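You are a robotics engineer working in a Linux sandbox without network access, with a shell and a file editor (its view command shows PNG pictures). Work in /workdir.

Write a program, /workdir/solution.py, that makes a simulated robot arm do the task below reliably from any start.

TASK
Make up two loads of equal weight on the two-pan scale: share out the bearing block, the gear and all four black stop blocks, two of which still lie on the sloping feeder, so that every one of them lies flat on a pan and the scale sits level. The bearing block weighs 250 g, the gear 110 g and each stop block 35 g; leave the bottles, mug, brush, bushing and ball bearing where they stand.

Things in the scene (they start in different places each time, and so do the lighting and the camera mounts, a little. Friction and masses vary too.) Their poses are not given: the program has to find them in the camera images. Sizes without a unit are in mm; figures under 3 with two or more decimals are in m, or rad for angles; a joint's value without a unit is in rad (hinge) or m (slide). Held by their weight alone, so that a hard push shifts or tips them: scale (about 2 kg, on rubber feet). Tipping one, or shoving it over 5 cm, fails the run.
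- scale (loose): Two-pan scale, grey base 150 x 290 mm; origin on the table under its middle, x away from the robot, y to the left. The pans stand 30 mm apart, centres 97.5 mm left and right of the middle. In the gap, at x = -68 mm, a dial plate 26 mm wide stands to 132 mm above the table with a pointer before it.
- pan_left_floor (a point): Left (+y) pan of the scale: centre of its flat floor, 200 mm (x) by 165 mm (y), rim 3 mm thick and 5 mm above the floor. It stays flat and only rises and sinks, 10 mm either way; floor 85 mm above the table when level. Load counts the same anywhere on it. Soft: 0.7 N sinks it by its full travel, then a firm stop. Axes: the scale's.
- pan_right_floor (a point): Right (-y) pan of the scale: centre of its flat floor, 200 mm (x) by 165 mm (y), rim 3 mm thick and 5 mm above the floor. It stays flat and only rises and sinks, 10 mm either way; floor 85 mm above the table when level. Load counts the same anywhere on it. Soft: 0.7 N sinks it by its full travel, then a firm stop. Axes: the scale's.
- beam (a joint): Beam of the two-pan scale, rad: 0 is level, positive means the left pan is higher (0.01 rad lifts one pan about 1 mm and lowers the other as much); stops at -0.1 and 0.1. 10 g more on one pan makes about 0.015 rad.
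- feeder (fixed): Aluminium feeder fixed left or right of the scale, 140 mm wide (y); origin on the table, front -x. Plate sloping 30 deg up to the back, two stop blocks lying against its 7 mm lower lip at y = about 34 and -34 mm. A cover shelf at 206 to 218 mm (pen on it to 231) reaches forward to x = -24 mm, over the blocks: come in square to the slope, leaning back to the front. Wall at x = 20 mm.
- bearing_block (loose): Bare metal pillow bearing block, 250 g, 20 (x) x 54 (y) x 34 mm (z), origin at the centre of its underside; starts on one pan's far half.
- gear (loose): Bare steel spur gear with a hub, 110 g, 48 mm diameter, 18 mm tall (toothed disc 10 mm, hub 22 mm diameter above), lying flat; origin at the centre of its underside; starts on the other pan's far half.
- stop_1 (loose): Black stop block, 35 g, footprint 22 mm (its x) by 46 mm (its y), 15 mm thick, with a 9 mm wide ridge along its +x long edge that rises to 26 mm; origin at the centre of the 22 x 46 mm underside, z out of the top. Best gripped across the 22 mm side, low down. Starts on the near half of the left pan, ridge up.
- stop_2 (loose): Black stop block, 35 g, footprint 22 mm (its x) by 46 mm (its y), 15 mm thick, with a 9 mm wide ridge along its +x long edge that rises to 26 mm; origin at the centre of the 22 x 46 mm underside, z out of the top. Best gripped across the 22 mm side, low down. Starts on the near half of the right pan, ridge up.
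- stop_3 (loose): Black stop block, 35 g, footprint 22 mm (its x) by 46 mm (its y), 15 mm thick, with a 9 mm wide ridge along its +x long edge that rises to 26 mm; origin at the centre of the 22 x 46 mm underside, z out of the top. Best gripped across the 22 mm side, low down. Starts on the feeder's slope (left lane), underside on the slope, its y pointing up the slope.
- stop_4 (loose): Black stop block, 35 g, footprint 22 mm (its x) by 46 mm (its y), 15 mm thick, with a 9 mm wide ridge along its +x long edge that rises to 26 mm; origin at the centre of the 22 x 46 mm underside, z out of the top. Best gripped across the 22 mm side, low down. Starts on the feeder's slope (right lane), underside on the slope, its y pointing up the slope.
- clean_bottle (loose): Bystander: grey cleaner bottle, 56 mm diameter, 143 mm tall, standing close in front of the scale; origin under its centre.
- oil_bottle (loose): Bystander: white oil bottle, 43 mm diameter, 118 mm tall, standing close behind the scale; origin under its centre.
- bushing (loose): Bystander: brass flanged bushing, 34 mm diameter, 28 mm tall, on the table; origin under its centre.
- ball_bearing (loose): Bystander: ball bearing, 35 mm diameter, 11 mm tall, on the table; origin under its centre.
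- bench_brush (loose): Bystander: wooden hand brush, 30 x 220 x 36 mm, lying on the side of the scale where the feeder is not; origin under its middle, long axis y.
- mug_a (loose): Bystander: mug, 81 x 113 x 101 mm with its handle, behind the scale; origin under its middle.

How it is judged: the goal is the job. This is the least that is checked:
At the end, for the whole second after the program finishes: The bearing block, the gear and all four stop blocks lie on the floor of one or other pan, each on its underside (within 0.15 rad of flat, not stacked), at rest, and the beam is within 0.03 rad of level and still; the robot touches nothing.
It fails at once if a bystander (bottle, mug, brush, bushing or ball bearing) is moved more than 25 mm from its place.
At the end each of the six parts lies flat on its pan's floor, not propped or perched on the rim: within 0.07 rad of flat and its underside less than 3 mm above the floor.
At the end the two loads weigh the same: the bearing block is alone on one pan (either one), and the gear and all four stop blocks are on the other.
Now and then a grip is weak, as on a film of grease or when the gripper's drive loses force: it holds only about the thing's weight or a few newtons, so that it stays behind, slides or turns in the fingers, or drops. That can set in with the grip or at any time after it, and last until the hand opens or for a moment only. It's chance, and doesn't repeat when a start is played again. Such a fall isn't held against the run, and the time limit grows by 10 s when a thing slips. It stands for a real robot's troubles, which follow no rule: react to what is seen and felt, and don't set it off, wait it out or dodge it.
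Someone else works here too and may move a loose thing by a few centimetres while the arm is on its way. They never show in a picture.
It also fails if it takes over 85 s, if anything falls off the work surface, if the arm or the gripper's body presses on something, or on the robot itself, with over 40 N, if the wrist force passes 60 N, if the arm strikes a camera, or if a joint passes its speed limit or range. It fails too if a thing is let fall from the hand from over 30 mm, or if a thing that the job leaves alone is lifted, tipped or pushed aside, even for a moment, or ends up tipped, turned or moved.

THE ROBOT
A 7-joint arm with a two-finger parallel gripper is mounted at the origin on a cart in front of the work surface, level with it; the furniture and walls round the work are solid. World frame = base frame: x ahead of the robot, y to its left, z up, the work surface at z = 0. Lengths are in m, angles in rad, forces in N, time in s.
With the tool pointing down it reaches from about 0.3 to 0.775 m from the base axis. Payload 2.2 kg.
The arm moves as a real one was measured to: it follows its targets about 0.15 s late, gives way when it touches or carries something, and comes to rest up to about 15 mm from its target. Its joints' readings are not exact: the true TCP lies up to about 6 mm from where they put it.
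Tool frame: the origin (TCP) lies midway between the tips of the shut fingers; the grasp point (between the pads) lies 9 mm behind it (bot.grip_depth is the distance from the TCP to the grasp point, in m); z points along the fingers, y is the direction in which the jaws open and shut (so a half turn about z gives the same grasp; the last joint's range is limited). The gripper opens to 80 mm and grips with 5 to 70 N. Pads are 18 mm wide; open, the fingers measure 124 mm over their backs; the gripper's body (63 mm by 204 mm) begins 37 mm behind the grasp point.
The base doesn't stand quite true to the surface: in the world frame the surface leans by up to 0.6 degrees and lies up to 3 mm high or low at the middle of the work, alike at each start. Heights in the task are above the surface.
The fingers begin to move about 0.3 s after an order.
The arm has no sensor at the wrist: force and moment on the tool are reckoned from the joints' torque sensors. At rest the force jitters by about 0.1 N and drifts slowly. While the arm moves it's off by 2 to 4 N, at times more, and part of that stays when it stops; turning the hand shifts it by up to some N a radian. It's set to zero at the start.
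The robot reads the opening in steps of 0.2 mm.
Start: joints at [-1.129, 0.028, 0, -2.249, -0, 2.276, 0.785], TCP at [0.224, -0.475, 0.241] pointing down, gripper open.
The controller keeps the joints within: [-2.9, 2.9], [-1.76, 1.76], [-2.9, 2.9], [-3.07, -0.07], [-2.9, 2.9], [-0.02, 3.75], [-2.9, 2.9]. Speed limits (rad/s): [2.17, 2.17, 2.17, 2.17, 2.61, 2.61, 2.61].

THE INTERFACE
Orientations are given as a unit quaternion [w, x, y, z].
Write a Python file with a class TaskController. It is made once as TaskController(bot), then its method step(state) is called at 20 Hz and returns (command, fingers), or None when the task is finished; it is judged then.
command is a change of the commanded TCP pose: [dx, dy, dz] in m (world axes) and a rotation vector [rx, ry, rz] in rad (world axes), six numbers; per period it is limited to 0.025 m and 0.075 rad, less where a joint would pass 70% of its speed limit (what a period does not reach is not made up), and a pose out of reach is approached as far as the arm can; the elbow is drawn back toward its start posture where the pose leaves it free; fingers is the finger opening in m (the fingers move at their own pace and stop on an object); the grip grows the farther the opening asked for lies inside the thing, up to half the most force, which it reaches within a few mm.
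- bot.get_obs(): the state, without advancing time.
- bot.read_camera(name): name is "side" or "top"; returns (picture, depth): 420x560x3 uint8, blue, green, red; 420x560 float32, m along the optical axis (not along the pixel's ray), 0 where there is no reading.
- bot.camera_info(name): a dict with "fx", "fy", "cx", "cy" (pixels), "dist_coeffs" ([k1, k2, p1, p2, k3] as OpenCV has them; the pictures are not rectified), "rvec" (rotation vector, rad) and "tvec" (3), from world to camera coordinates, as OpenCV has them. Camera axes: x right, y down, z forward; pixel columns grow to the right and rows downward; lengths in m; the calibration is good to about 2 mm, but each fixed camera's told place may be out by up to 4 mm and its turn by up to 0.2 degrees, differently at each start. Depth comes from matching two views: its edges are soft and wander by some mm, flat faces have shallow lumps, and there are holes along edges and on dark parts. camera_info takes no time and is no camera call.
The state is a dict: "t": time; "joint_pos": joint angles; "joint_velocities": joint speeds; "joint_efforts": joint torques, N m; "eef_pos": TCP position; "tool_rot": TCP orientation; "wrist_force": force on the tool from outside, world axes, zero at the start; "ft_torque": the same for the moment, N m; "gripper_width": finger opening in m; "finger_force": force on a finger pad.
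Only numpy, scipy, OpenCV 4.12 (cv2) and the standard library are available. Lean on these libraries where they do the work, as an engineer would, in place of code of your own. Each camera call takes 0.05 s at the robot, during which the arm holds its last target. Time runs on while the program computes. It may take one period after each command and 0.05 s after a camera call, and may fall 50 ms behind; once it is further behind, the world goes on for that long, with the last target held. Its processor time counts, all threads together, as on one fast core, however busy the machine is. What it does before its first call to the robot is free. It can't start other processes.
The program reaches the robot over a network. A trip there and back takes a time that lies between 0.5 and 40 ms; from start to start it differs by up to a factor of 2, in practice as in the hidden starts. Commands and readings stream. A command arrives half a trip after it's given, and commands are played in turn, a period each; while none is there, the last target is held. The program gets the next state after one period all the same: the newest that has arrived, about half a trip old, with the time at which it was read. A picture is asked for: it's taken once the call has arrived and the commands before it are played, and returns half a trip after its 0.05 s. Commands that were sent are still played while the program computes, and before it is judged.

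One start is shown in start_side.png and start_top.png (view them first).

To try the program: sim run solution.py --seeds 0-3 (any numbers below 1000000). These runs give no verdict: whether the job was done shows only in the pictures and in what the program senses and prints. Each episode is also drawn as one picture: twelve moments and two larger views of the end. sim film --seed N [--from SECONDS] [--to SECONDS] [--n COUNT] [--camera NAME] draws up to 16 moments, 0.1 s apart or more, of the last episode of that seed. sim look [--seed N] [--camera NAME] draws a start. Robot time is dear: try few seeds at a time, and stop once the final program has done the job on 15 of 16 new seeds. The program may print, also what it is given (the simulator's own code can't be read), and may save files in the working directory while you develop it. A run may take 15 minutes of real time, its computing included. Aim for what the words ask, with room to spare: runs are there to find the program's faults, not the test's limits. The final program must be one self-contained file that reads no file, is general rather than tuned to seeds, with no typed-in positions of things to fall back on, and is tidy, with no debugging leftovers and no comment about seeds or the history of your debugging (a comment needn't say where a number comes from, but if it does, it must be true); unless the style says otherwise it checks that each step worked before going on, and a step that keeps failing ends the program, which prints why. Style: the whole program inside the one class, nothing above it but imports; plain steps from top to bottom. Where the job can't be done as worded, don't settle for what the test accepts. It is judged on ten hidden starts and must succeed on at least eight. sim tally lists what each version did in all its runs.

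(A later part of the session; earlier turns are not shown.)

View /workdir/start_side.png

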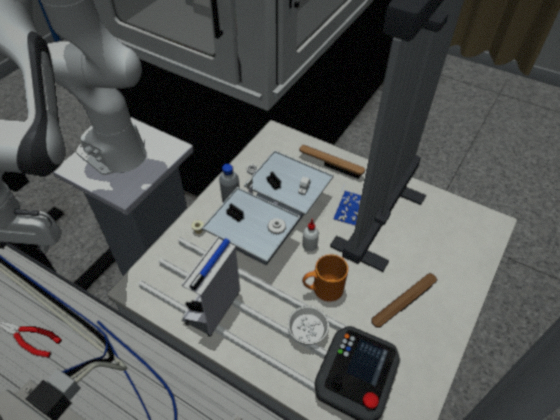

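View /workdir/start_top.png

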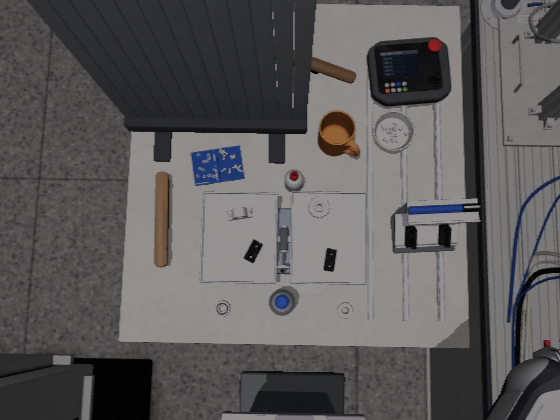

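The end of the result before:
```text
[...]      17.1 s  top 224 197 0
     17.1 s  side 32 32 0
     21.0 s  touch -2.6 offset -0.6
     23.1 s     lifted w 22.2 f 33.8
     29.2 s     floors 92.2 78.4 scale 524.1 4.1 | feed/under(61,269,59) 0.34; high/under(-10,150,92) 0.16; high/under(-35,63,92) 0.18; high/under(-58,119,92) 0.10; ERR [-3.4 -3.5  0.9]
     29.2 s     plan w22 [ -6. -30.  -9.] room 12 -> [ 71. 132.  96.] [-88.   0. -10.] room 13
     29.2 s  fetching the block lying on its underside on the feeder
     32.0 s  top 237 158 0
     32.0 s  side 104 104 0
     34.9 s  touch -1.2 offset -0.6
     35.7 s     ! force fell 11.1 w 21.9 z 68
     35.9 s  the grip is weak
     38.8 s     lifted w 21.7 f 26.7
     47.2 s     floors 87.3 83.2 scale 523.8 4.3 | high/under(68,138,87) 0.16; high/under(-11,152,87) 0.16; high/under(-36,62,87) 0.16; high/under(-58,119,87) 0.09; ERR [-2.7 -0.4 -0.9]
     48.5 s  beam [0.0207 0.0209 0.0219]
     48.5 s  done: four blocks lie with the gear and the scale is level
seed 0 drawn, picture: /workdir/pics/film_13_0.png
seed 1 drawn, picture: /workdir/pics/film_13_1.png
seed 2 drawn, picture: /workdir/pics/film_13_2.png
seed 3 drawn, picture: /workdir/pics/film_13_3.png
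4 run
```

View /workdir/pics/film_13_3.png

```bash
cd /workdir; cat > tr.py <<'E'
import sys,pickle,numpy as np
from scipy.spatial.transform import Rotation as Ro
np.set_printoptions(precision=1,suppress=True,linewidth=200)
d=pickle.load(open('logs/%s.pkl'%sys.argv[1],'rb'));a,b,k=float(sys.argv[2]),float(sys.argv[3]),int(sys.argv[4])
for st,T,H,f in d['log'][::k]:
    if a<=st['t']<=b: print('%.2f'%st['t'],T[:3,3]*1e3,(H-T)[:3,3]*1e3,np.degrees(Ro.from_matrix(H[:3,:3]@T[:3,:3].T).as_rotvec()),st['wrist_force'],'%.0f %.1f %.1f'%(f*1e3,st['gripper_width']*1e3,st['finger_force']),'v%.2f'%abs(st['joint_velocities']).max())
E
python3 tr.py 255009 29 47 2; python3 tr.py 255009 3 9 2
```

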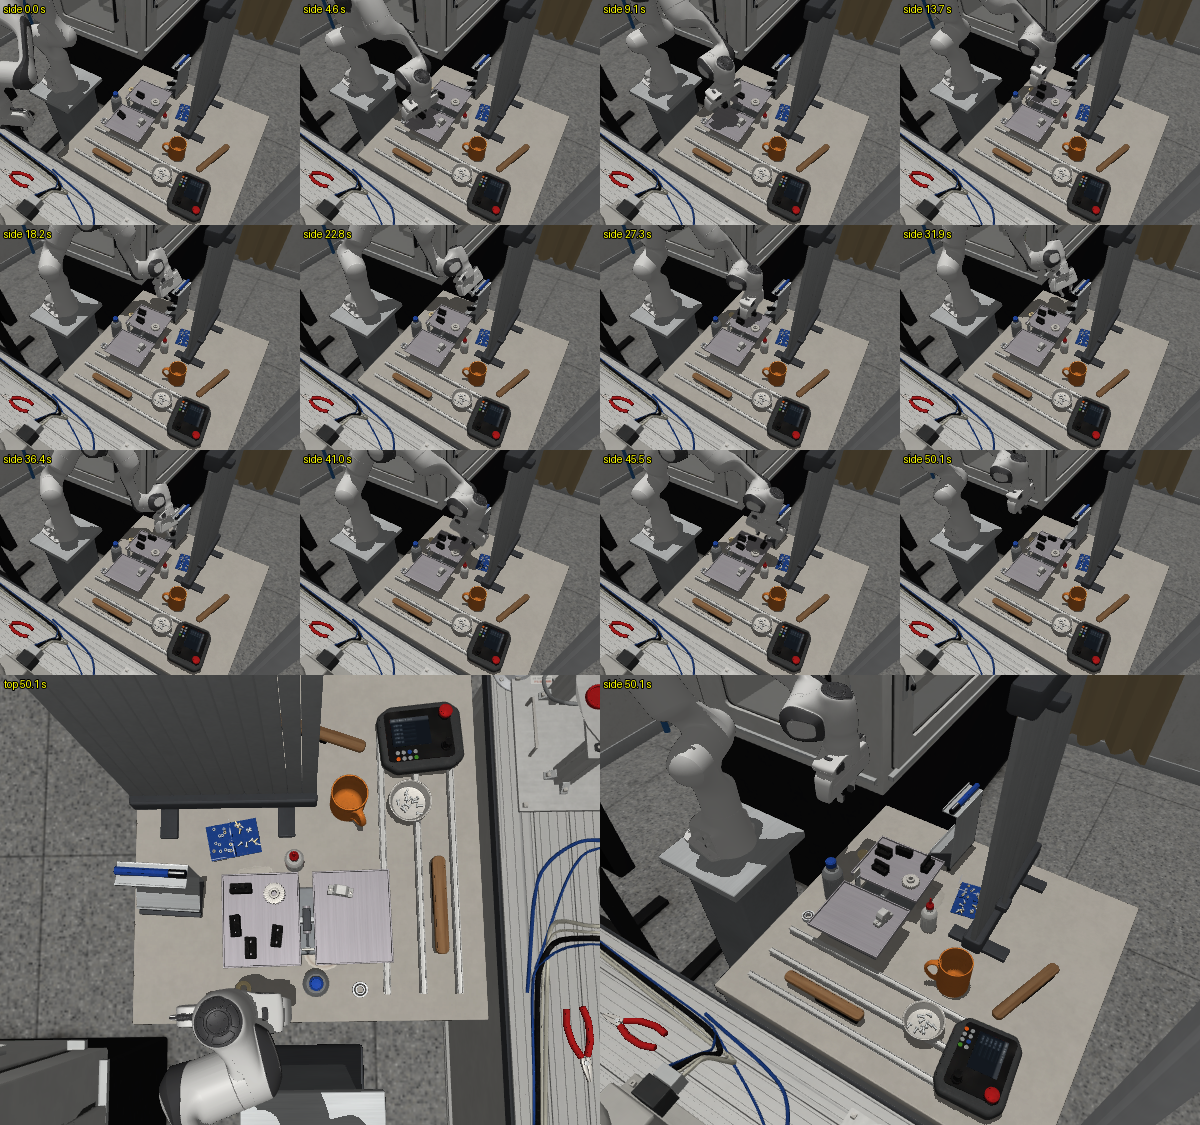

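```text
29.05 [350.  157.7 230. ] [19.7  1.9 -5.6] [-0.4  0.8  0.4] [-1.6 -0.  -1.5] 34 34.0 0.0 v0.97
29.15 [350.  157.7 230. ] [ 0.6 -1.   4.2] [-0.4  0.2  0.3] [-2.1  1.8 -2.1] 34 34.0 0.0 v0.72
29.25 [351.1 158.5 229.5] [-11.1  -4.8   9.8] [-0.2 -0.4  0.2] [-3.3 -0.9 -1.5] 54 34.0 0.0 v0.37
29.84 [359.4 164.6 225.7] [-24.  -13.1  13.4] [0.3 0.8 0.5] [-0.4 -0.3 -0.9] 54 34.0 0.0 v0.01
29.94 [374.3 175.5 218.9] [-39.  -24.1  19.7] [1.1 3.2 1.1] [-0.3 -0.8 -0.4] 54 34.0 0.0 v0.06
30.04 [394.2 190.1 209.7] [-55.  -35.6  27.2] [2.2 5.6 1.6] [-0.9 -1.2  0.6] 54 34.0 0.0 v0.43
30.14 [417.5 207.1 199. ] [-66.  -42.9  34.7] [3.  6.9 2.1] [-2.4 -2.3 -1.3] 54 38.8 0.0 v0.72
30.24 [442.4 225.4 187.6] [-72.2 -45.8  39.6] [3.3 7.6 2.6] [-1.6 -2.1 -1.2] 54 48.0 0.0 v1.13
30.34 [467.4 243.6 176.2] [-73.1 -46.   40.6] [2.9 8.  2.8] [-1.4 -0.6 -2.3] 54 53.2 0.0 v1.58
30.44 [490.6 260.7 165.5] [-70.4 -44.   37.2] [2.5 8.5 2.8] [-1.6 -0.6 -1.1] 54 54.0 0.0 v1.78
30.54 [510.5 275.3 156.4] [-63.7 -40.9  30.7] [2.1 8.6 2.5] [-1.6 -2.  -2.4] 54 54.0 0.0 v1.79
30.64 [525.5 286.2 149.5] [-51.2 -34.6  22.6] [2.  7.8 1.9] [-1.3 -0.1 -1. ] 54 54.0 0.0 v1.57
30.74 [533.7 292.3 145.7] [-34.2 -22.9  12.1] [2.1 6.  1.3] [ 0.   0.2 -1.3] 54 54.0 0.0 v1.20
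30.84 [534.9 293.1 145.2] [-14.8  -8.4  -0.8] [2.  3.6 0.7] [-1.  -0.8 -1.7] 54 54.0 0.0 v0.80
30.94 [534.9 293.1 145.2] [ -0.9   2.  -10.6] [1.6 1.9 0.2] [ 0.4 -0.1 -1.8] 54 54.0 0.0 v0.47
31.04 [534.9 293.1 145.2] [  6.5   6.7 -14.1] [ 1.   0.8 -0.1] [-0.1  0.2 -3.3] 54 54.0 0.0 v0.23
31.14 [534.9 293.1 145.2] [  9.9   7.5 -11.4] [ 0.5  0.  -0.2] [ 0.3 -0.6 -2.6] 54 54.0 0.0 v0.17
31.24 [534.9 293.1 145.2] [11.3  6.9 -7.5] [ 0.1 -0.5 -0.2] [-0.9 -1.3 -2.7] 54 54.0 0.0 v0.13
31.34 [534.9 293.1 145.2] [12.2  6.2 -3. ] [-0.2 -1.  -0.3] [-0.8 -0.3 -2. ] 54 54.0 0.0 v0.10
31.44 [534.9 293.1 145.2] [10.7  4.8  0.1] [-0.4 -1.2 -0.3] [-0.1 -0.2 -2. ] 54 54.0 0.0 v0.12
31.54 [534.9 293.1 145.2] [7.3 2.3 1.6] [-0.6 -1.1 -0.2] [-0.5  0.4 -2.5] 54 54.0 0.0 v0.15
31.64 [534.9 293.1 145.2] [ 3.6 -0.3  2.4] [-0.8 -1.1 -0.2] [-0.9 -1.7 -1.9] 54 54.0 0.0 v0.14
31.74 [534.9 293.1 145.2] [ 0.8 -2.4  2.8] [-1.  -1.  -0.2] [-0.2 -0.7 -1.5] 54 54.0 0.0 v0.09
31.84 [534.9 293.1 145.2] [-1.1 -3.7  2.8] [-1.1 -0.9 -0.3] [-1.1 -1.5 -1.5] 54 54.0 0.0 v0.05
31.94 [534.9 293.1 145.2] [-2.1 -4.   2.5] [-1.  -0.7 -0.6] [ 0.1 -1.1 -2.5] 54 54.0 0.0 v0.08
32.04 [535. 293. 145.] [-2.7 -3.7  2.5] [-0.8 -0.6 -0.9] [ 0.1 -0.2 -1.9] 54 54.0 0.0 v0.09
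32.27 [535.8 292.7 143.6] [-4.1 -3.1  3.7] [-0.6 -0.4 -1.3] [-0.4 -0.2 -2.6] 54 54.0 0.0 v0.02
32.38 [537.3 292.  140.8] [-5.4 -2.4  6.6] [-0.6 -0.3 -1.3] [-0.8 -0.6 -2.6] 54 54.0 0.0 v0.05
32.48 [539.4 291.1 137. ] [-6.9 -1.8 10.5] [-0.5 -0.3 -1.2] [-1.  -0.5 -2.1] 54 54.0 0.0 v0.08
32.58 [542.  289.9 132.3] [-8.5 -1.5 14.3] [-0.4 -0.3 -1. ] [-1.2 -0.8 -2.1] 54 54.0 0.0 v0.11
32.67 [544.9 288.6 127. ] [-10.7  -1.6  16. ] [-0.3 -0.1 -0.9] [-1.5 -1.  -1. ] 54 54.0 0.0 v0.14
32.77 [548.2 287.2 121.1] [-13.3  -2.   15.7] [-0.1  0.2 -0.8] [-0.7 -1.2 -0.8] 54 54.0 0.0 v0.17
32.88 [551.6 285.7 115. ] [-15.1  -2.3  15.2] [ 0.1  0.5 -0.7] [-0.4 -0.8 -1.8] 54 54.0 0.0 v0.18
32.98 [555.  284.1 108.7] [-15.   -1.8  15.1] [ 0.2  0.6 -0.7] [-0.4  0.3 -0.8] 54 54.0 0.0 v0.21
33.08 [558.5 282.6 102.6] [-13.9  -0.9  14.7] [ 0.3  0.7 -0.6] [-1.   1.4 -0.6] 54 54.0 0.0 v0.23
33.17 [561.7 281.2  96.7] [-12.5   0.   13.7] [ 0.4  0.7 -0.6] [-1.1 -0.6 -2.3] 54 54.0 0.0 v0.24
33.27 [564.7 279.9  91.4] [-10.9   0.7  12.1] [ 0.3  0.7 -0.5] [-0.3  0.4 -1.9] 54 54.0 0.0 v0.23
33.38 [567.3 278.7  86.7] [-9.1  1.1 10.2] [ 0.3  0.7 -0.4] [-1.2 -2.1 -2.3] 54 54.0 0.0 v0.22
33.48 [569.4 277.8  82.9] [-7.2  1.3  8. ] [ 0.3  0.7 -0.3] [-1.1 -0.6 -2.5] 54 54.0 0.0 v0.19
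33.58 [570.9 277.1  80.1] [-5.1  1.3  5.7] [ 0.2  0.6 -0.2] [-1.1 -1.6 -2.2] 54 54.0 0.0 v0.17
33.67 [571.7 276.8  78.7] [-3.   1.1  3. ] [ 0.1  0.5 -0.1] [-1.7  0.1 -3.3] 54 54.0 0.0 v0.14
33.77 [572.3 276.5  77.6] [-1.2  1.   1.1] [0.1 0.4 0. ] [-0.8 -0.2 -3.2] 54 54.0 0.0 v0.10
33.88 [573.2 276.1  75.9] [-0.6  1.4  1.1] [-0.   0.3  0.2] [-1.3  0.2 -2.5] 54 54.0 0.0 v0.09
33.98 [574.2 275.7  74.2] [-0.6  1.8  2.2] [-0.1  0.1  0.3] [-1.   0.3 -2.3] 54 54.0 0.0 v0.09
34.08 [575.1 275.3  72.5] [-0.8  1.8  3.1] [-0.2  0.   0.4] [-0.5  0.3 -2.6] 54 54.0 0.0 v0.09
34.17 [576.  274.9  70.8] [-1.   1.3  3.5] [-0.3 -0.   0.5] [-0.4  0.4 -1.9] 54 54.0 0.0 v0.09
34.27 [577.  274.4  69.1] [-1.   0.8  3.4] [-0.3 -0.1  0.6] [-0.3  0.5 -2.1] 54 54.0 0.0 v0.08
34.38 [577.9 274.   67.4] [-1.   0.6  3.3] [-0.4 -0.1  0.7] [-0.4  0.9 -1.7] 54 54.0 0.0 v0.07
34.48 [578.9 273.6  65.7] [-1.   0.5  3.3] [-0.4 -0.2  0.8] [-0.4  1.3 -2.5] 54 54.0 0.0 v0.07
34.58 [577.4 274.3  68.3] [ 0.8 -0.1  0.1] [-0.4 -0.2  0.8] [-6.9 -2.8  3.3] 54 54.0 4.3 v0.06
34.67 [576.9 274.5  69.2] [ 1.2 -0.3 -0.8] [-0.4 -0.3  0.6] [-6.8 -2.8  1.9] 54 54.0 3.8 v0.06
34.77 [576.9 274.5  69.2] [ 1.1 -0.2 -0.7] [-0.4 -0.3  0.4] [-4.7 -2.4 -0.1] 54 54.0 2.3 v0.07
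34.88 [576.9 274.5  69.2] [ 0.9 -0.2 -0.8] [-0.3 -0.3  0.1] [-5.5 -2.6  0.5] 0 54.0 2.7 v0.08
34.98 [576.9 274.5  69.2] [ 0.7 -0.1 -0.8] [-0.2 -0.2 -0.2] [-5.1 -2.9  0.2] 0 54.0 2.6 v0.07
35.08 [576.9 274.5  69.2] [ 0.6 -0.1 -0.8] [-0.1 -0.2 -0.4] [-5.5 -2.7 -0.1] 0 54.0 2.5 v0.06
35.17 [576.9 274.5  69.2] [ 0.5 -0.1 -0.9] [-0.1 -0.2 -0.5] [-5.4 -2.6  0. ] 0 54.0 2.6 v0.06
35.27 [576.9 274.5  69.2] [ 0.6  0.8 -0.9] [ 0.1 -0.2 -0.5] [-1.2 -0.4 -3. ] 0 49.2 0.0 v0.07
35.38 [576.9 274.5  69.2] [ 1.1  0.6 -1.4] [ 0.3 -0.3 -0.6] [-0.8 -0.9 -2.1] 0 40.0 0.0 v0.06
35.48 [576.9 274.5  69.2] [ 1.5  0.3 -1.8] [ 0.4 -0.3 -0.6] [-1.  -0.8 -1.5] 0 29.9 0.1 v0.05
35.58 [576.9 274.5  69.2] [ 1.7  0.8 -1.6] [ 0.4 -0.3 -0.6] [-0.8 -0.7 -1.9] 0 24.3 30.6 v0.06
35.67 [576.9 274.5  69.2] [ 1.7  0.9 -1.6] [ 0.4 -0.3 -0.6] [-1.2 -1.1 -0.8] 0 24.3 30.6 v0.05
35.77 [576.9 274.5  69.2] [ 1.7  1.  -1.8] [ 0.4 -0.3 -0.6] [-0.  -1.1 -1.8] 0 22.0 3.5 v0.05
35.88 [576.9 274.5  69.2] [ 2.   0.9 -1.9] [ 0.4 -0.3 -0.6] [-0.3 -1.2 -1.4] 0 22.0 2.9 v0.05
35.98 [576.9 274.5  69.2] [ 2.1  1.  -1.9] [ 0.4 -0.3 -0.6] [-0.3 -1.  -1.5] 54 22.0 2.9 v0.05
36.08 [576.9 274.5  69.2] [ 2.2  1.1 -1.9] [ 0.4 -0.3 -0.6] [-0.4 -1.  -1.7] 54 22.0 2.9 v0.05
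36.17 [576.9 274.5  69.2] [ 2.4  1.2 -1.9] [ 0.3 -0.3 -0.6] [-0.7 -1.  -1.6] 54 22.0 2.9 v0.05
36.27 [576.9 274.5  69.2] [ 2.6  1.2 -1.9] [ 0.3 -0.3 -0.6] [-0.6 -0.9 -1.7] 54 23.1 0.1 v0.05
36.38 [576.9 274.5  69.2] [ 2.8  1.3 -1.9] [ 0.3 -0.3 -0.6] [-0.9 -0.6 -1.7] 54 31.2 0.0 v0.05
36.48 [576.9 274.5  69.2] [ 2.3 -1.2 -1.5] [ 0.1 -0.3 -0.7] [-11.3  -6.7   6.5] 54 40.9 5.9 v0.12
36.58 [576.9 274.5  69.2] [ 1.3 -5.3 -0.5] [-0.2 -0.2 -0.8] [-7.5 -8.1  3.9] 54 50.6 3.9 v0.11
36.67 [576.9 274.5  69.2] [ 1.3 -3.3 -0.1] [ 0.2 -0.2 -0.7] [-0.1 -1.  -1.2] 0 53.5 0.0 v0.07
36.77 [576.9 274.5  69.2] [ 0.5  0.  -1. ] [ 0.4 -0.2 -0.6] [-0.6 -1.9 -1.6] 0 54.0 0.4 v0.06
36.88 [576.9 274.5  69.2] [ 0.5  0.5 -1. ] [ 0.3 -0.2 -0.6] [-4.1 -4.1 -0.2] 0 54.0 1.6 v0.04
36.98 [576.9 274.5  69.2] [ 0.6  0.6 -1. ] [ 0.3 -0.1 -0.6] [-0.8 -1.  -1.5] 0 52.9 0.1 v0.06
37.08 [576.9 274.5  69.2] [ 0.7  0.9 -1.3] [ 0.4 -0.1 -0.6] [-0.3 -0.8 -1.8] 0 44.7 0.0 v0.05
37.17 [576.9 274.5  69.2] [ 0.9  0.6 -1.9] [ 0.4 -0.1 -0.7] [ 0.3 -0.7 -1.9] 0 35.0 0.0 v0.05
37.27 [576.9 274.5  69.2] [ 1.1  0.5 -2.1] [ 0.5 -0.1 -0.7] [-1.9 -1.3  2.5] 0 25.1 12.9 v0.04
37.38 [576.9 274.5  69.2] [ 1.3  0.9 -1.7] [ 0.5 -0.1 -0.6] [ 0.1 -0.8 -1.3] 0 24.3 30.4 v0.05
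37.48 [576.9 274.5  69.2] [ 1.3  1.  -1.8] [ 0.4 -0.1 -0.7] [ 0.4 -1.  -1.2] 0 21.7 28.5 v0.05
37.58 [576.9 274.5  69.2] [ 1.4  1.  -1.8] [ 0.4 -0.1 -0.7] [-0.  -0.7 -0.9] 0 21.7 26.8 v0.04
37.67 [576.7 274.6  69.7] [ 1.7  1.  -2.2] [ 0.4 -0.1 -0.7] [-0.3 -1.  -0.9] 0 21.7 26.7 v0.04
37.77 [574.9 275.3  72.8] [ 3.6  0.4 -5.2] [ 0.4 -0.1 -0.7] [-0.7 -1.1 -0.8] 0 21.7 26.7 v0.04
37.88 [571.8 276.7  78.5] [  6.8  -0.8 -10.6] [ 0.4 -0.2 -0.6] [ 0.  -1.1 -2.1] 0 21.7 26.7 v0.04
37.98 [567.6 278.6  86.1] [ 11.1  -1.8 -17.6] [ 0.3 -0.2 -0.5] [-0.8 -0.3 -2.4] 0 21.7 26.7 v0.07
38.08 [562.6 280.8  95. ] [ 15.8  -1.6 -24.7] [ 0.3 -0.4 -0.2] [-0.8 -1.2 -2.5] 0 21.7 26.7 v0.10
38.17 [557.2 283.2 104.8] [ 20.7   0.8 -28.8] [ 0.5 -0.7  0.2] [-0.7 -2.7 -3.2] 0 21.7 26.7 v0.16
38.27 [551.8 285.6 114.6] [ 23.5   3.5 -29.5] [ 1.  -1.1  0.6] [-0.3 -2.6 -3.5] 0 21.7 26.7 v0.29
38.38 [546.6 287.9 124. ] [ 23.6   4.6 -27.5] [ 1.4 -1.2  1. ] [ 1.  -0.1 -3. ] 0 21.7 26.7 v0.38
38.48 [541.9 289.9 132.4] [ 21.4   4.1 -23.5] [ 1.4 -1.2  1. ] [-0.8 -2.5 -2. ] 0 21.7 26.7 v0.43
38.58 [538.2 291.6 139.1] [ 17.4   3.2 -17.9] [ 1.1 -1.1  0.8] [-0.1 -0.1 -2.7] 0 21.7 26.7 v0.41
38.67 [535.8 292.7 143.6] [ 12.2   2.2 -11.5] [ 0.9 -0.9  0.6] [ 0.1 -0.8 -1.6] 0 21.7 26.7 v0.36
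38.77 [534.9 293.1 145.2] [ 6.5  1.3 -4.6] [ 0.6 -0.7  0.4] [-1.7 -0.3 -2.7] 0 21.7 26.7 v0.28
38.88 [532.6 292.  149.5] [ 3.8  1.4 -3.4] [ 0.3 -0.6  0.8] [-2.  -0.7 -1.9] 0 21.7 26.7 v0.17
38.98 [526.8 289.  161. ] [  6.8   3.  -12.3] [-0.3 -0.9  2.2] [-1.3  0.9 -1.5] 0 21.7 26.7 v0.08
39.08 [519.2 284.1 176.4] [ 12.7   6.2 -26.2] [-1.1 -1.4  4.2] [-0.   0.3 -1.8] 0 21.7 26.7 v0.17
39.17 [512.  277.7 192.3] [ 18.   10.9 -36. ] [-2.  -2.1  6.3] [ 0.4 -1.  -2.4] 0 21.7 26.7 v0.37
39.27 [506.7 270.  205.9] [ 19.5  16.2 -36.2] [-2.8 -2.7  8.1] [ 0.6  1.5 -3.8] 0 21.7 26.7 v0.58
39.38 [504.3 261.2 215.8] [ 15.8  19.9 -27.4] [-3.5 -3.2  9.6] [-0.7  1.9 -2.8] 0 21.7 26.7 v0.69
39.48 [504.8 251.4 221.7] [  7.5  21.4 -14.5] [-4.  -3.5 10.9] [-1.2  1.1 -2.8] 0 21.7 26.7 v0.67
39.58 [507.6 240.9 224.4] [-2.3 20.8 -2.8] [-4.2 -3.4 12.1] [-2.4 -0.5  0.1] 0 21.7 26.7 v0.61
39.67 [511.7 230.  225.3] [-10.1  18.7   4.7] [-4.1 -3.2 13.3] [-1.4 -0.2 -1.3] 0 21.7 26.7 v0.67
39.77 [516.5 218.7 225.4] [-15.5  16.1   6.2] [-3.8 -3.  14.3] [-1.9 -0.9 -1.3] 0 21.7 26.7 v0.71
39.88 [521.3 207.5 225.4] [-18.9  13.8   4.7] [-3.4 -3.  15. ] [-2.2 -1.5 -2.7] 0 21.7 26.7 v0.70
39.98 [526.2 196.4 225.1] [-20.5  12.9   5. ] [-2.9 -3.3 14.9] [ 0.1 -2.3 -2.2] 0 21.7 26.7 v0.70
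40.08 [531.7 185.6 223.5] [-21.   13.1   6.8] [-2.6 -3.6 14.3] [ 0.7  0.5 -3.5] 0 21.7 26.7 v0.68
40.17 [538.6 175.5 219.4] [-21.8  13.5  10.2] [-2.4 -3.7 13.3] [-1.6 -2.  -2.5] 0 21.7 26.7 v0.65
40.27 [547.5 166.1 211.6] [-23.9  13.4  15.7] [-2.3 -3.7 12. ] [-0.9 -1.3 -0.3] 0 21.7 26.7 v0.63
40.38 [558.5 157.8 199.8] [-27.3  12.5  23.2] [-2.1 -3.5 10.5] [ 0.3 -1.4 -1.5] 0 21.7 26.7 v0.61
40.48 [570.9 150.7 184.7] [-30.8  10.9  30.9] [-1.9 -3.2  8.7] [-0.5 -0.9 -1.4] 0 21.7 26.7 v0.59
40.58 [583.3 145.1 168.7] [-32.7   8.6  35.8] [-1.6 -2.8  6.8] [-0.7 -0.6 -1.6] 0 21.7 26.7 v0.55
40.67 [593.6 141.1 154.9] [-30.7   6.   34.5] [-1.2 -2.2  4.6] [-1.2 -1.4 -1.6] 0 21.7 26.7 v0.64
40.77 [599.6 139.  146.7] [-23.6   3.1  25. ] [-0.8 -1.5  2.3] [-1.7 -1.5 -1.9] 0 21.7 26.7 v0.68
40.88 [600.5 138.8 145.5] [-11.9   0.2   8.5] [-0.4 -0.7  0. ] [ 0.2 -1.7 -1.8] 0 21.7 26.7 v0.61
40.98 [600.5 138.8 145.5] [-2.2 -0.9 -4.9] [-0.2  0.  -1.4] [ 1.5 -2.8 -3.5] 0 21.7 26.7 v0.41
41.08 [600.5 138.8 145.5] [  3.3   0.4 -10.4] [-0.1  0.5 -1.9] [-0.4 -1.  -2.4] 0 21.7 26.7 v0.24
41.17 [600.5 138.8 145.5] [ 5.7  3.7 -8.4] [ 0.3  0.7 -1.9] [-0.  -2.  -3.1] 0 21.7 26.7 v0.12
41.27 [600.5 138.8 145.5] [ 7.2  6.2 -4.9] [ 0.6  0.7 -1.8] [ 0.2 -0.9 -2.6] 0 21.7 26.7 v0.09
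41.38 [600.5 138.8 145.5] [ 7.2  6.7 -2.5] [ 0.8  0.8 -1.7] [ 1.4 -0.5 -3.6] 0 21.7 26.7 v0.09
41.48 [600.5 138.8 145.5] [ 7.4  5.5 -0.4] [ 0.8  0.7 -1.4] [ 0.7 -0.9 -2.8] 0 21.7 26.7 v0.12
41.58 [600.5 138.8 145.5] [6.6 3.5 0.9] [ 0.5  0.7 -1. ] [ 1.4 -0.2 -2.9] 0 21.7 26.7 v0.13
41.67 [600.5 138.8 145.5] [4.  1.6 1.2] [ 0.3  0.9 -0.6] [-0.6 -1.1 -2.1] 0 21.7 26.7 v0.11
41.77 [600.5 138.8 145.5] [0.6 0.2 1.3] [ 0.   1.1 -0.2] [-0.9 -1.4 -2.4] 0 21.7 26.7 v0.11
41.88 [600.5 138.8 145.5] [-2.4 -0.5  1.5] [-0.1  1.3  0.1] [-0.2 -1.6 -1.1] 0 21.7 26.7 v0.09
41.98 [600.5 138.8 145.5] [-4.5 -0.9  1.9] [-0.2  1.5  0.4] [-0.7 -1.8 -0.6] 0 21.7 26.7 v0.08
42.08 [600.4 138.8 145.3] [-5.  -1.1  2.4] [-0.1  1.4  0.5] [-0.2 -2.5 -1.6] 0 21.7 26.7 v0.08
42.17 [600.1 138.7 143.2] [-3.9 -1.   4. ] [-0.   1.   0.7] [-0.6 -2.4 -1.3] 0 21.7 26.7 v0.10
42.27 [599.4 138.7 139.6] [-2.3 -0.9  6.8] [0.  0.7 0.7] [-1.  -2.3 -2.7] 0 21.7 26.7 v0.08
42.38 [598.5 138.7 134.6] [-1.3 -0.7 10.2] [0.1 0.5 0.6] [ 0.4 -0.8 -2.1] 0 21.7 26.7 v0.09
42.48 [597.5 138.7 128.8] [-1.1 -0.6 13.4] [0.1 0.3 0.5] [-0.2 -0.6 -3. ] 0 21.7 26.7 v0.12
42.58 [596.4 138.6 122.5] [-1.6 -0.6 16. ] [0.2 0.2 0.4] [ 0.8 -0.1 -2.2] 0 21.7 26.7 v0.14
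42.67 [595.3 138.6 116.1] [-2.3 -0.6 17.7] [0.2 0.1 0.3] [-0.6 -0.2 -1.2] 0 21.7 26.7 v0.16
42.77 [594.2 138.6 110. ] [-2.6 -0.6 17.5] [0.2 0.  0.3] [-0.1 -0.2 -1.8] 0 21.7 26.7 v0.16
42.88 [593.2 138.6 104.6] [-2.4 -0.6 15.5] [ 0.1 -0.   0.2] [-0.3 -2.1 -3. ] 0 21.7 26.7 v0.16
42.98 [592.5 138.5 100.2] [-2.  -0.6 12.3] [ 0.1 -0.   0.1] [-0.  -1.4 -2.4] 0 21.7 26.7 v0.14
43.08 [592.  138.5  97.3] [-1.5 -0.5  8.5] [ 0.  -0.   0.1] [-0.  -0.5 -2.6] 0 21.7 26.7 v0.11
43.17 [591.8 138.5  96.3] [-1.3 -0.4  4.3] [ 0.  -0.1  0.1] [-0.2 -0.4 -1.2] 0 21.7 26.7 v0.08
43.27 [591.8 138.5  96.3] [-1.3 -0.3  1.2] [ 0.  -0.1  0.1] [-0.4 -0.6  0.7] 0 21.7 26.7 v0.05
43.38 [591.8 138.5  96.3] [-1.2 -0.3  0.1] [ 0.  -0.1  0. ] [-0.8 -0.9 -0.4] 0 21.7 26.7 v0.05
43.48 [591.8 138.5  96.3] [-1.  -0.2 -0. ] [ 0.  -0.1  0. ] [-0.7 -0.9 -0.2] 34 21.7 26.7 v0.04
43.58 [591.8 138.5  96.3] [-1.  -0.2 -0.1] [ 0.  -0.1 -0. ] [-0.9 -0.9 -0.1] 34 21.7 26.7 v0.04
43.67 [591.8 138.5  96.3] [-1.  -0.3 -0.2] [ 0.  -0.1 -0. ] [-0.9 -0.9 -0.5] 34 21.7 26.7 v0.04
43.77 [591.8 138.5  96.3] [-1.  -0.2 -0.3] [ 0.  -0.1 -0. ] [-1.1 -0.9 -0.4] 34 23.0 0.1 v0.04
43.88 [591.8 138.5  96.3] [-0.9 -0.3 -0.3] [ 0.  -0.1 -0. ] [-1.1 -1.  -0.4] 34 30.9 0.0 v0.03
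43.98 [591.8 138.5  96.3] [-0.9 -0.3 -0.4] [ 0.  -0.1 -0. ] [-1.1 -1.  -0.2] 34 33.6 0.0 v0.03
44.08 [591.8 138.5  96.3] [-0.9 -0.3 -0.5] [ 0.  -0.1 -0. ] [-1.3 -1.1 -0.2] 34 33.9 0.0 v0.03
44.17 [592.1 138.5  98.2] [-1.2 -0.3 -2.4] [ 0.  -0.1 -0. ] [-1.1 -0.8 -0.3] 34 34.0 0.0 v0.03
44.27 [593.  138.6 103.2] [-2.1 -0.3 -7.5] [ 0.  -0.1 -0. ] [-1.  -0.6 -0.3] 34 34.0 0.0 v0.03
44.38 [594.3 138.6 110.4] [ -3.1  -0.4 -14.5] [ 0.  -0.2 -0. ] [-1.7 -1.4 -0.6] 34 34.0 0.0 v0.03
44.48 [595.7 138.6 118.7] [ -2.2  -0.  -20.8] [ 0.  -0.5 -0. ] [-1.8 -1.6 -2.2] 34 34.0 0.2 v0.07
44.58 [597.3 138.7 127.4] [ -3.    0.1 -26. ] [ 0.  -0.6 -0. ] [-7.6 -1.9 -4.3] 34 33.9 2.8 v0.08
44.67 [598.7 138.7 135.3] [ -4.4  -0.1 -27.9] [ 0.  -0.6 -0. ] [-5.8 -1.5 -6.8] 34 33.9 2.0 v0.13
44.77 [599.7 138.7 141.5] [  0.7   1.  -22.1] [ 0.3 -1.6 -0. ] [ 1.1 -0.2 -2.3] 34 34.0 0.0 v0.16
44.88 [600.4 138.8 145. ] [  4.8   1.7 -11.5] [ 0.4 -2.  -0. ] [-1.4 -2.1 -1.6] 34 34.0 0.0 v0.25
44.98 [599.7 138.8 145.9] [ 6.4  1.5 -2.2] [ 0.4 -1.9 -0.2] [-0.9 -0.9 -1.5] 34 34.0 0.0 v0.21
45.08 [594.  138.8 148.4] [11.1  1.  -0.2] [ 0.3 -1.4 -1.3] [-1.1 -1.2 -1.5] 34 34.0 0.0 v0.12
45.17 [583.7 138.8 153. ] [19.7  0.8 -4.6] [ 0.  -0.8 -3.4] [-0.3 -1.8 -2.9] 34 34.0 0.0 v0.09
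45.27 [570.1 138.8 158.9] [ 31.    1.3 -10.7] [-0.4 -0.1 -6.1] [ 1.  -0.6 -3.1] 34 34.0 0.0 v0.08
45.38 [554.4 138.8 165.4] [ 40.7   2.6 -16.4] [-1.1  0.5 -9.1] [ 1.5  0.4 -2.2] 34 34.0 0.0 v0.29
45.48 [537.7 138.8 172. ] [ 45.7   3.7 -19.1] [ -1.5   1.3 -11.5] [ 1.6 -0.2 -2.5] 34 34.0 0.0 v0.50
45.58 [520.5 138.8 178.5] [ 46.3   4.  -17.8] [ -1.9   2.1 -13.1] [ 0.8 -1.6 -3.3] 34 34.0 0.0 v0.65
45.67 [503.2 138.8 184.7] [ 43.7   3.4 -14.2] [ -2.2   2.9 -14.3] [ 0.6 -0.5 -2.4] 34 34.0 0.0 v0.74
45.77 [485.7 138.8 190.8] [ 39.9   2.4 -10.5] [ -2.3   3.5 -15. ] [ 0.7 -1.7 -1.7] 34 34.0 0.0 v0.82
45.88 [468.1 138.8 196.7] [37.2  1.8 -8.7] [ -2.2   3.5 -15.4] [ 0.9 -1.6 -0.8] 34 34.0 0.0 v0.93
45.98 [450.2 138.8 202.8] [35.3  1.4 -9. ] [ -2.    3.3 -15.4] [-0.6 -2.1 -2.9] 34 34.0 0.0 v1.00
46.08 [432.4 138.8 208.8] [ 34.2   0.8 -10.1] [ -1.7   3.  -15.2] [-0.8 -1.1 -2.3] 34 34.0 0.0 v1.06
46.17 [415.  138.8 214.6] [ 33.5  -0.3 -10.9] [ -1.4   2.7 -14.7] [-0.4  0.2 -2.8] 34 34.0 0.0 v1.09
46.27 [398.8 138.8 219.9] [ 32.3  -2.  -10.7] [ -1.3   2.4 -13.9] [-0.3 -0.5 -2.3] 34 34.0 0.0 v1.08
46.38 [384.3 138.8 224.4] [29.6 -3.  -9.3] [ -1.2   2.  -12.8] [ 1.4 -0.4 -1.9] 34 34.0 0.0 v1.03
46.48 [372.3 138.8 227.8] [24.9 -2.8 -6.9] [ -1.2   1.6 -11.4] [ 0.3 -0.9 -2.5] 34 34.0 0.0 v0.96
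46.58 [363.1 138.8 229.9] [18.6 -2.4 -3.8] [-1.2  1.2 -9.9] [-1.6 -0.7 -1.5] 34 34.0 0.0 v0.90
46.67 [356.7 138.8 230.8] [11.8 -2.6 -0.5] [-1.1  0.8 -8.2] [ 0.1 -1.8 -0.2] 34 34.0 0.0 v0.84
46.77 [352.8 138.8 230.9] [ 5.5 -3.4  2.4] [-0.8  0.4 -6.3] [-1.1 -0.2 -0.9] 34 34.0 0.0 v0.75
46.88 [350.9 138.8 230.4] [ 0.2 -4.1  4.3] [-0.4  0.1 -4.2] [-0.6 -1.8 -1.5] 34 34.0 0.0 v0.64
46.98 [350.1 138.8 230.1] [-3.4 -4.2  4.8] [-0.1 -0.3 -1.9] [-0.6 -0.5 -1.1] 34 34.0 0.0 v0.50
3.04 [476.9 -86.  139.7] [ 2.8 -1.2 -1.4] [-0.4  0.5  0.5] [ 0.1 -1.3 -2.3] 54 54.0 0.0 v0.10
3.14 [476.9 -86.  139.7] [ 2.5 -1.8  0.4] [-0.5  0.5  0.5] [-0.  -1.6 -2.3] 54 54.0 0.0 v0.09
3.24 [476.9 -86.  139.7] [ 2.3 -2.3  1.5] [-0.7  0.5  0.4] [ 0.1 -1.9 -1.9] 54 54.0 0.0 v0.09
3.34 [476.9 -86.  139.4] [ 1.5 -2.   1.9] [-0.6  0.5  0.2] [-0.9 -1.8 -2.4] 54 54.0 0.0 v0.08
3.58 [476.5 -85.9 136.9] [-0.4 -0.7  3.7] [-0.4  0.7 -0.2] [-0.8 -1.6 -1.7] 54 54.0 0.0 v0.02
3.67 [475.9 -85.7 132.3] [-0.1 -0.8  8.1] [-0.4  0.7 -0.3] [-1.2 -1.9 -2.3] 54 54.0 0.0 v0.05
3.77 [475.1 -85.5 126.4] [-0.7 -0.9 13. ] [-0.3  0.9 -0.4] [-0.9 -1.1 -1.8] 54 54.0 0.0 v0.07
3.88 [474.2 -85.2 119.5] [-2.7 -0.7 17.7] [-0.3  1.2 -0.5] [-1.2 -0.6 -2.3] 54 54.0 0.0 v0.08
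3.98 [473.3 -84.9 112.4] [-4.9 -0.3 21.5] [-0.3  1.6 -0.4] [-0.8  0.9 -1.4] 54 54.0 0.0 v0.12
4.08 [472.3 -84.6 105.6] [-5.6  0.2 22.6] [-0.3  1.5 -0.4] [-2.1 -0.3 -0.1] 54 54.0 0.0 v0.23
4.17 [471.5 -84.4  99.6] [-5.4  0.6 20.5] [-0.1  1.2 -0.4] [-0.4  0.  -0.8] 54 54.0 0.0 v0.27
4.28 [470.9 -84.2  95.1] [-4.7  0.8 16. ] [-0.   1.  -0.5] [-0.5 -0.5 -2. ] 54 54.0 0.0 v0.26
4.38 [470.6 -84.1  92.6] [-3.8  0.9 10.1] [ 0.1  0.8 -0.6] [-2.1 -1.7 -0.6] 54 54.0 0.0 v0.21
4.47 [470.4 -84.   91.2] [-3.   0.9  4.8] [ 0.2  0.6 -0.6] [-2.1 -0.8 -0.5] 54 54.0 0.0 v0.16
4.58 [470.1 -83.9  89.2] [-2.2  0.9  2.6] [ 0.2  0.5 -0.6] [-2.1 -0.9 -1.3] 54 54.0 0.0 v0.10
4.67 [469.9 -83.8  87.3] [-1.4  0.7  3. ] [ 0.1  0.3 -0.6] [-2.1 -0.1 -0.9] 54 54.0 0.0 v0.06
4.78 [469.6 -83.8  85.3] [-0.6  0.5  4.3] [ 0.1  0.2 -0.6] [-2.3  0.1 -1.2] 54 54.0 0.0 v0.06
4.88 [469.3 -83.7  83.3] [-0.1  0.4  5.1] [-0.   0.1 -0.6] [-2.   0.8 -0.5] 54 54.0 0.0 v0.05
4.97 [469.1 -83.6  81.3] [0.2 0.4 5.1] [-0.   0.1 -0.5] [-2.7  0.4 -1.4] 54 54.0 0.0 v0.06
5.08 [468.8 -83.5  79.3] [0.4 0.3 4.7] [-0.1  0.1 -0.5] [-0.1 -0.5 -1.7] 54 54.0 0.0 v0.06
5.17 [468.6 -83.4  77.4] [0.5 0.2 4.4] [-0.1  0.1 -0.5] [-0.5 -0.2 -2.8] 54 54.0 0.0 v0.06
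5.28 [468.3 -83.4  75.4] [0.7 0.1 4.3] [-0.1  0.1 -0.5] [-1.   0.8 -2.7] 54 54.0 0.0 v0.05
5.38 [468.  -83.3  73.4] [ 0.9 -0.   4.4] [-0.1  0.1 -0.5] [-0.7 -0.1 -2.4] 54 54.0 0.0 v0.05
5.47 [467.8 -83.2  71.4] [ 1.1 -0.1  4.5] [-0.2  0.1 -0.5] [-0.7 -0.2  1.5] 54 54.0 2.0 v0.05
5.58 [468.1 -83.3  74.4] [ 0.7 -0.   1.3] [-0.2  0.1 -0.4] [-1.7  0.1  4.7] 54 54.0 3.3 v0.03
5.67 [468.8 -83.5  78.9] [ 0.1  0.2 -3.3] [-0.2  0.1 -0.3] [-1.3 -0.2  5.6] 54 54.0 3.7 v0.03
5.78 [468.9 -83.5  79.8] [ 0.1  0.2 -4. ] [-0.2  0.1 -0.3] [-1.4  0.1  3.6] 54 54.0 2.8 v0.03
5.88 [468.9 -83.5  79.8] [ 0.2  0.1 -3.8] [-0.2  0.  -0.3] [-1.4  0.2  1.4] 54 54.0 1.7 v0.03
5.97 [468.9 -83.5  79.8] [ 0.1  0.1 -3.9] [-0.1  0.  -0.2] [-1.3  0.1  1.6] 54 54.0 1.8 v0.03
6.08 [468.9 -83.5  79.8] [ 0.2  0.1 -3.8] [-0.   0.  -0.1] [-1.3  0.5  0.8] 54 54.0 1.4 v0.03
6.17 [468.9 -83.5  79.8] [ 0.3  0.  -3.6] [-0.  -0.  -0.1] [-0.8  0.8 -0. ] 54 54.0 0.8 v0.03
6.28 [468.9 -83.5  79.8] [ 0.4 -0.  -3.4] [ 0.  -0.1  0. ] [ 0.2  0.1 -1.2] 54 54.0 0.2 v0.03
6.38 [468.9 -83.5  79.8] [ 0.6 -0.2 -3. ] [ 0.  -0.1  0.1] [ 0.6  0.4 -1.8] 54 54.0 0.0 v0.03
6.47 [468.9 -83.5  79.8] [ 0.9 -0.5 -2.2] [ 0.  -0.2  0.1] [ 0.2  0.  -1.1] 54 54.0 0.0 v0.03
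6.58 [468.9 -83.5  79.8] [ 1.4 -0.6 -1.3] [-0.  -0.3  0.1] [ 0.1  0.7 -0.6] 54 54.0 0.0 v0.03
6.67 [468.9 -83.5  79.8] [ 1.8 -0.5 -0.5] [-0.1 -0.4  0.1] [-0.1  0.7  0.2] 54 54.0 0.0 v0.03
6.78 [468.9 -83.5  79.8] [ 2.1 -0.4 -0. ] [-0.1 -0.4  0.1] [-0.2  0.7  0.1] 54 54.0 0.0 v0.03
6.88 [468.9 -83.5  79.8] [ 2.2 -0.3  0.1] [-0.1 -0.5  0. ] [-0.6  0.6 -0.2] 54 54.0 0.0 v0.02
6.97 [468.9 -83.5  80.3] [ 2.2 -0.3  0.1] [-0.1 -0.4  0. ] [-0.8  0.7 -0.4] 0 54.0 0.0 v0.03
7.08 [468.9 -83.5  80.3] [ 2.2 -0.4  0. ] [-0.1 -0.4 -0. ] [-0.8  0.3 -0.2] 0 54.0 0.0 v0.02
7.17 [468.9 -83.5  80.3] [ 2.1 -0.4  0. ] [-0.1 -0.4 -0. ] [-0.8  0.2 -0.3] 0 54.0 0.0 v0.02
7.28 [468.9 -83.5  80.3] [ 2.1 -0.4  0. ] [-0.1 -0.4 -0. ] [-0.7  0.3 -0.3] 0 54.0 0.0 v0.02
7.38 [468.9 -83.5  80.3] [ 2.1 -0.4 -0. ] [-0.1 -0.4 -0. ] [-0.9  0.2 -0. ] 0 49.2 0.0 v0.02
7.47 [468.9 -83.5  80.3] [ 2.1 -0.4 -0.1] [-0.1 -0.4 -0. ] [-0.8  0.2 -0.4] 0 40.0 0.0 v0.02
7.58 [468.9 -83.5  80.3] [ 2.1 -0.4 -0.1] [-0.1 -0.4 -0. ] [-0.7  0.2 -0.3] 0 29.9 0.0 v0.02
7.67 [468.9 -83.5  80.3] [ 2.1 -0.4 -0.1] [-0.1 -0.4 -0. ] [-0.7  0.4  0.5] 0 21.7 35.0 v0.02
7.78 [468.9 -83.5  80.3] [ 2.1 -0.4 -0.1] [-0.1 -0.4 -0. ] [-0.7  0.1  0.2] 0 21.7 35.0 v0.02
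7.88 [468.9 -83.5  80.3] [ 2.1 -0.4 -0.1] [-0.1 -0.4 -0. ] [-0.7  0.2  0.4] 0 21.7 35.0 v0.02
7.97 [469.2 -83.6  82.9] [ 1.7 -0.3 -2.6] [-0.1 -0.4 -0. ] [-0.6  0.4  0. ] 0 21.7 35.0 v0.02
8.07 [470.1 -83.9  89.6] [ 0.8 -0.  -9.3] [-0.1 -0.4 -0. ] [-0.7  0.2 -0.3] 0 21.7 35.0 v0.02
8.18 [471.4 -84.3  99.1] [ -0.    0.2 -18.1] [-0.1 -0.5 -0. ] [-0.6 -0.4 -2. ] 0 21.7 35.0 v0.04
8.28 [472.9 -84.8 110. ] [  0.    0.2 -25.2] [-0.2 -0.9 -0. ] [-0.7  0.1 -2.7] 0 21.7 35.0 v0.13
8.38 [474.4 -85.2 120.9] [ -0.5   0.  -28. ] [-0.3 -1.  -0. ] [-0.2 -0.8 -3.6] 0 21.7 35.0 v0.24
8.47 [475.7 -85.6 130.5] [ -0.9  -0.1 -25.5] [-0.4 -1.1 -0. ] [-2.1 -0.4 -3.3] 0 21.7 35.0 v0.33
8.57 [476.6 -85.9 137.2] [ -0.9  -0.2 -18.3] [-0.4 -1.  -0. ] [ 0.7  0.4 -3.7] 0 21.7 35.0 v0.36
8.68 [476.9 -86.  139.7] [-0.8 -0.3 -8.1] [-0.4 -0.9 -0. ] [-1.  -0.1 -1.7] 0 21.7 35.0 v0.31
8.78 [476.8 -80.6 142.7] [-0.8 -5.7 -2. ] [-0.4 -0.8 -0.5] [-1.   0.6 -2.2] 0 21.7 35.0 v0.20
8.88 [476.4 -66.  148.9] [ -1.2 -19.9  -4.1] [-0.4 -0.6 -1.8] [-1.3 -0.6 -2. ] 0 21.7 35.0 v0.08
8.97 [475.8 -44.2 154. ] [ -1.1 -38.3  -8.7] [-0.3 -0.4 -3.3] [ 0.2 -1.2 -2.6] 0 21.7 35.0 v0.13
```

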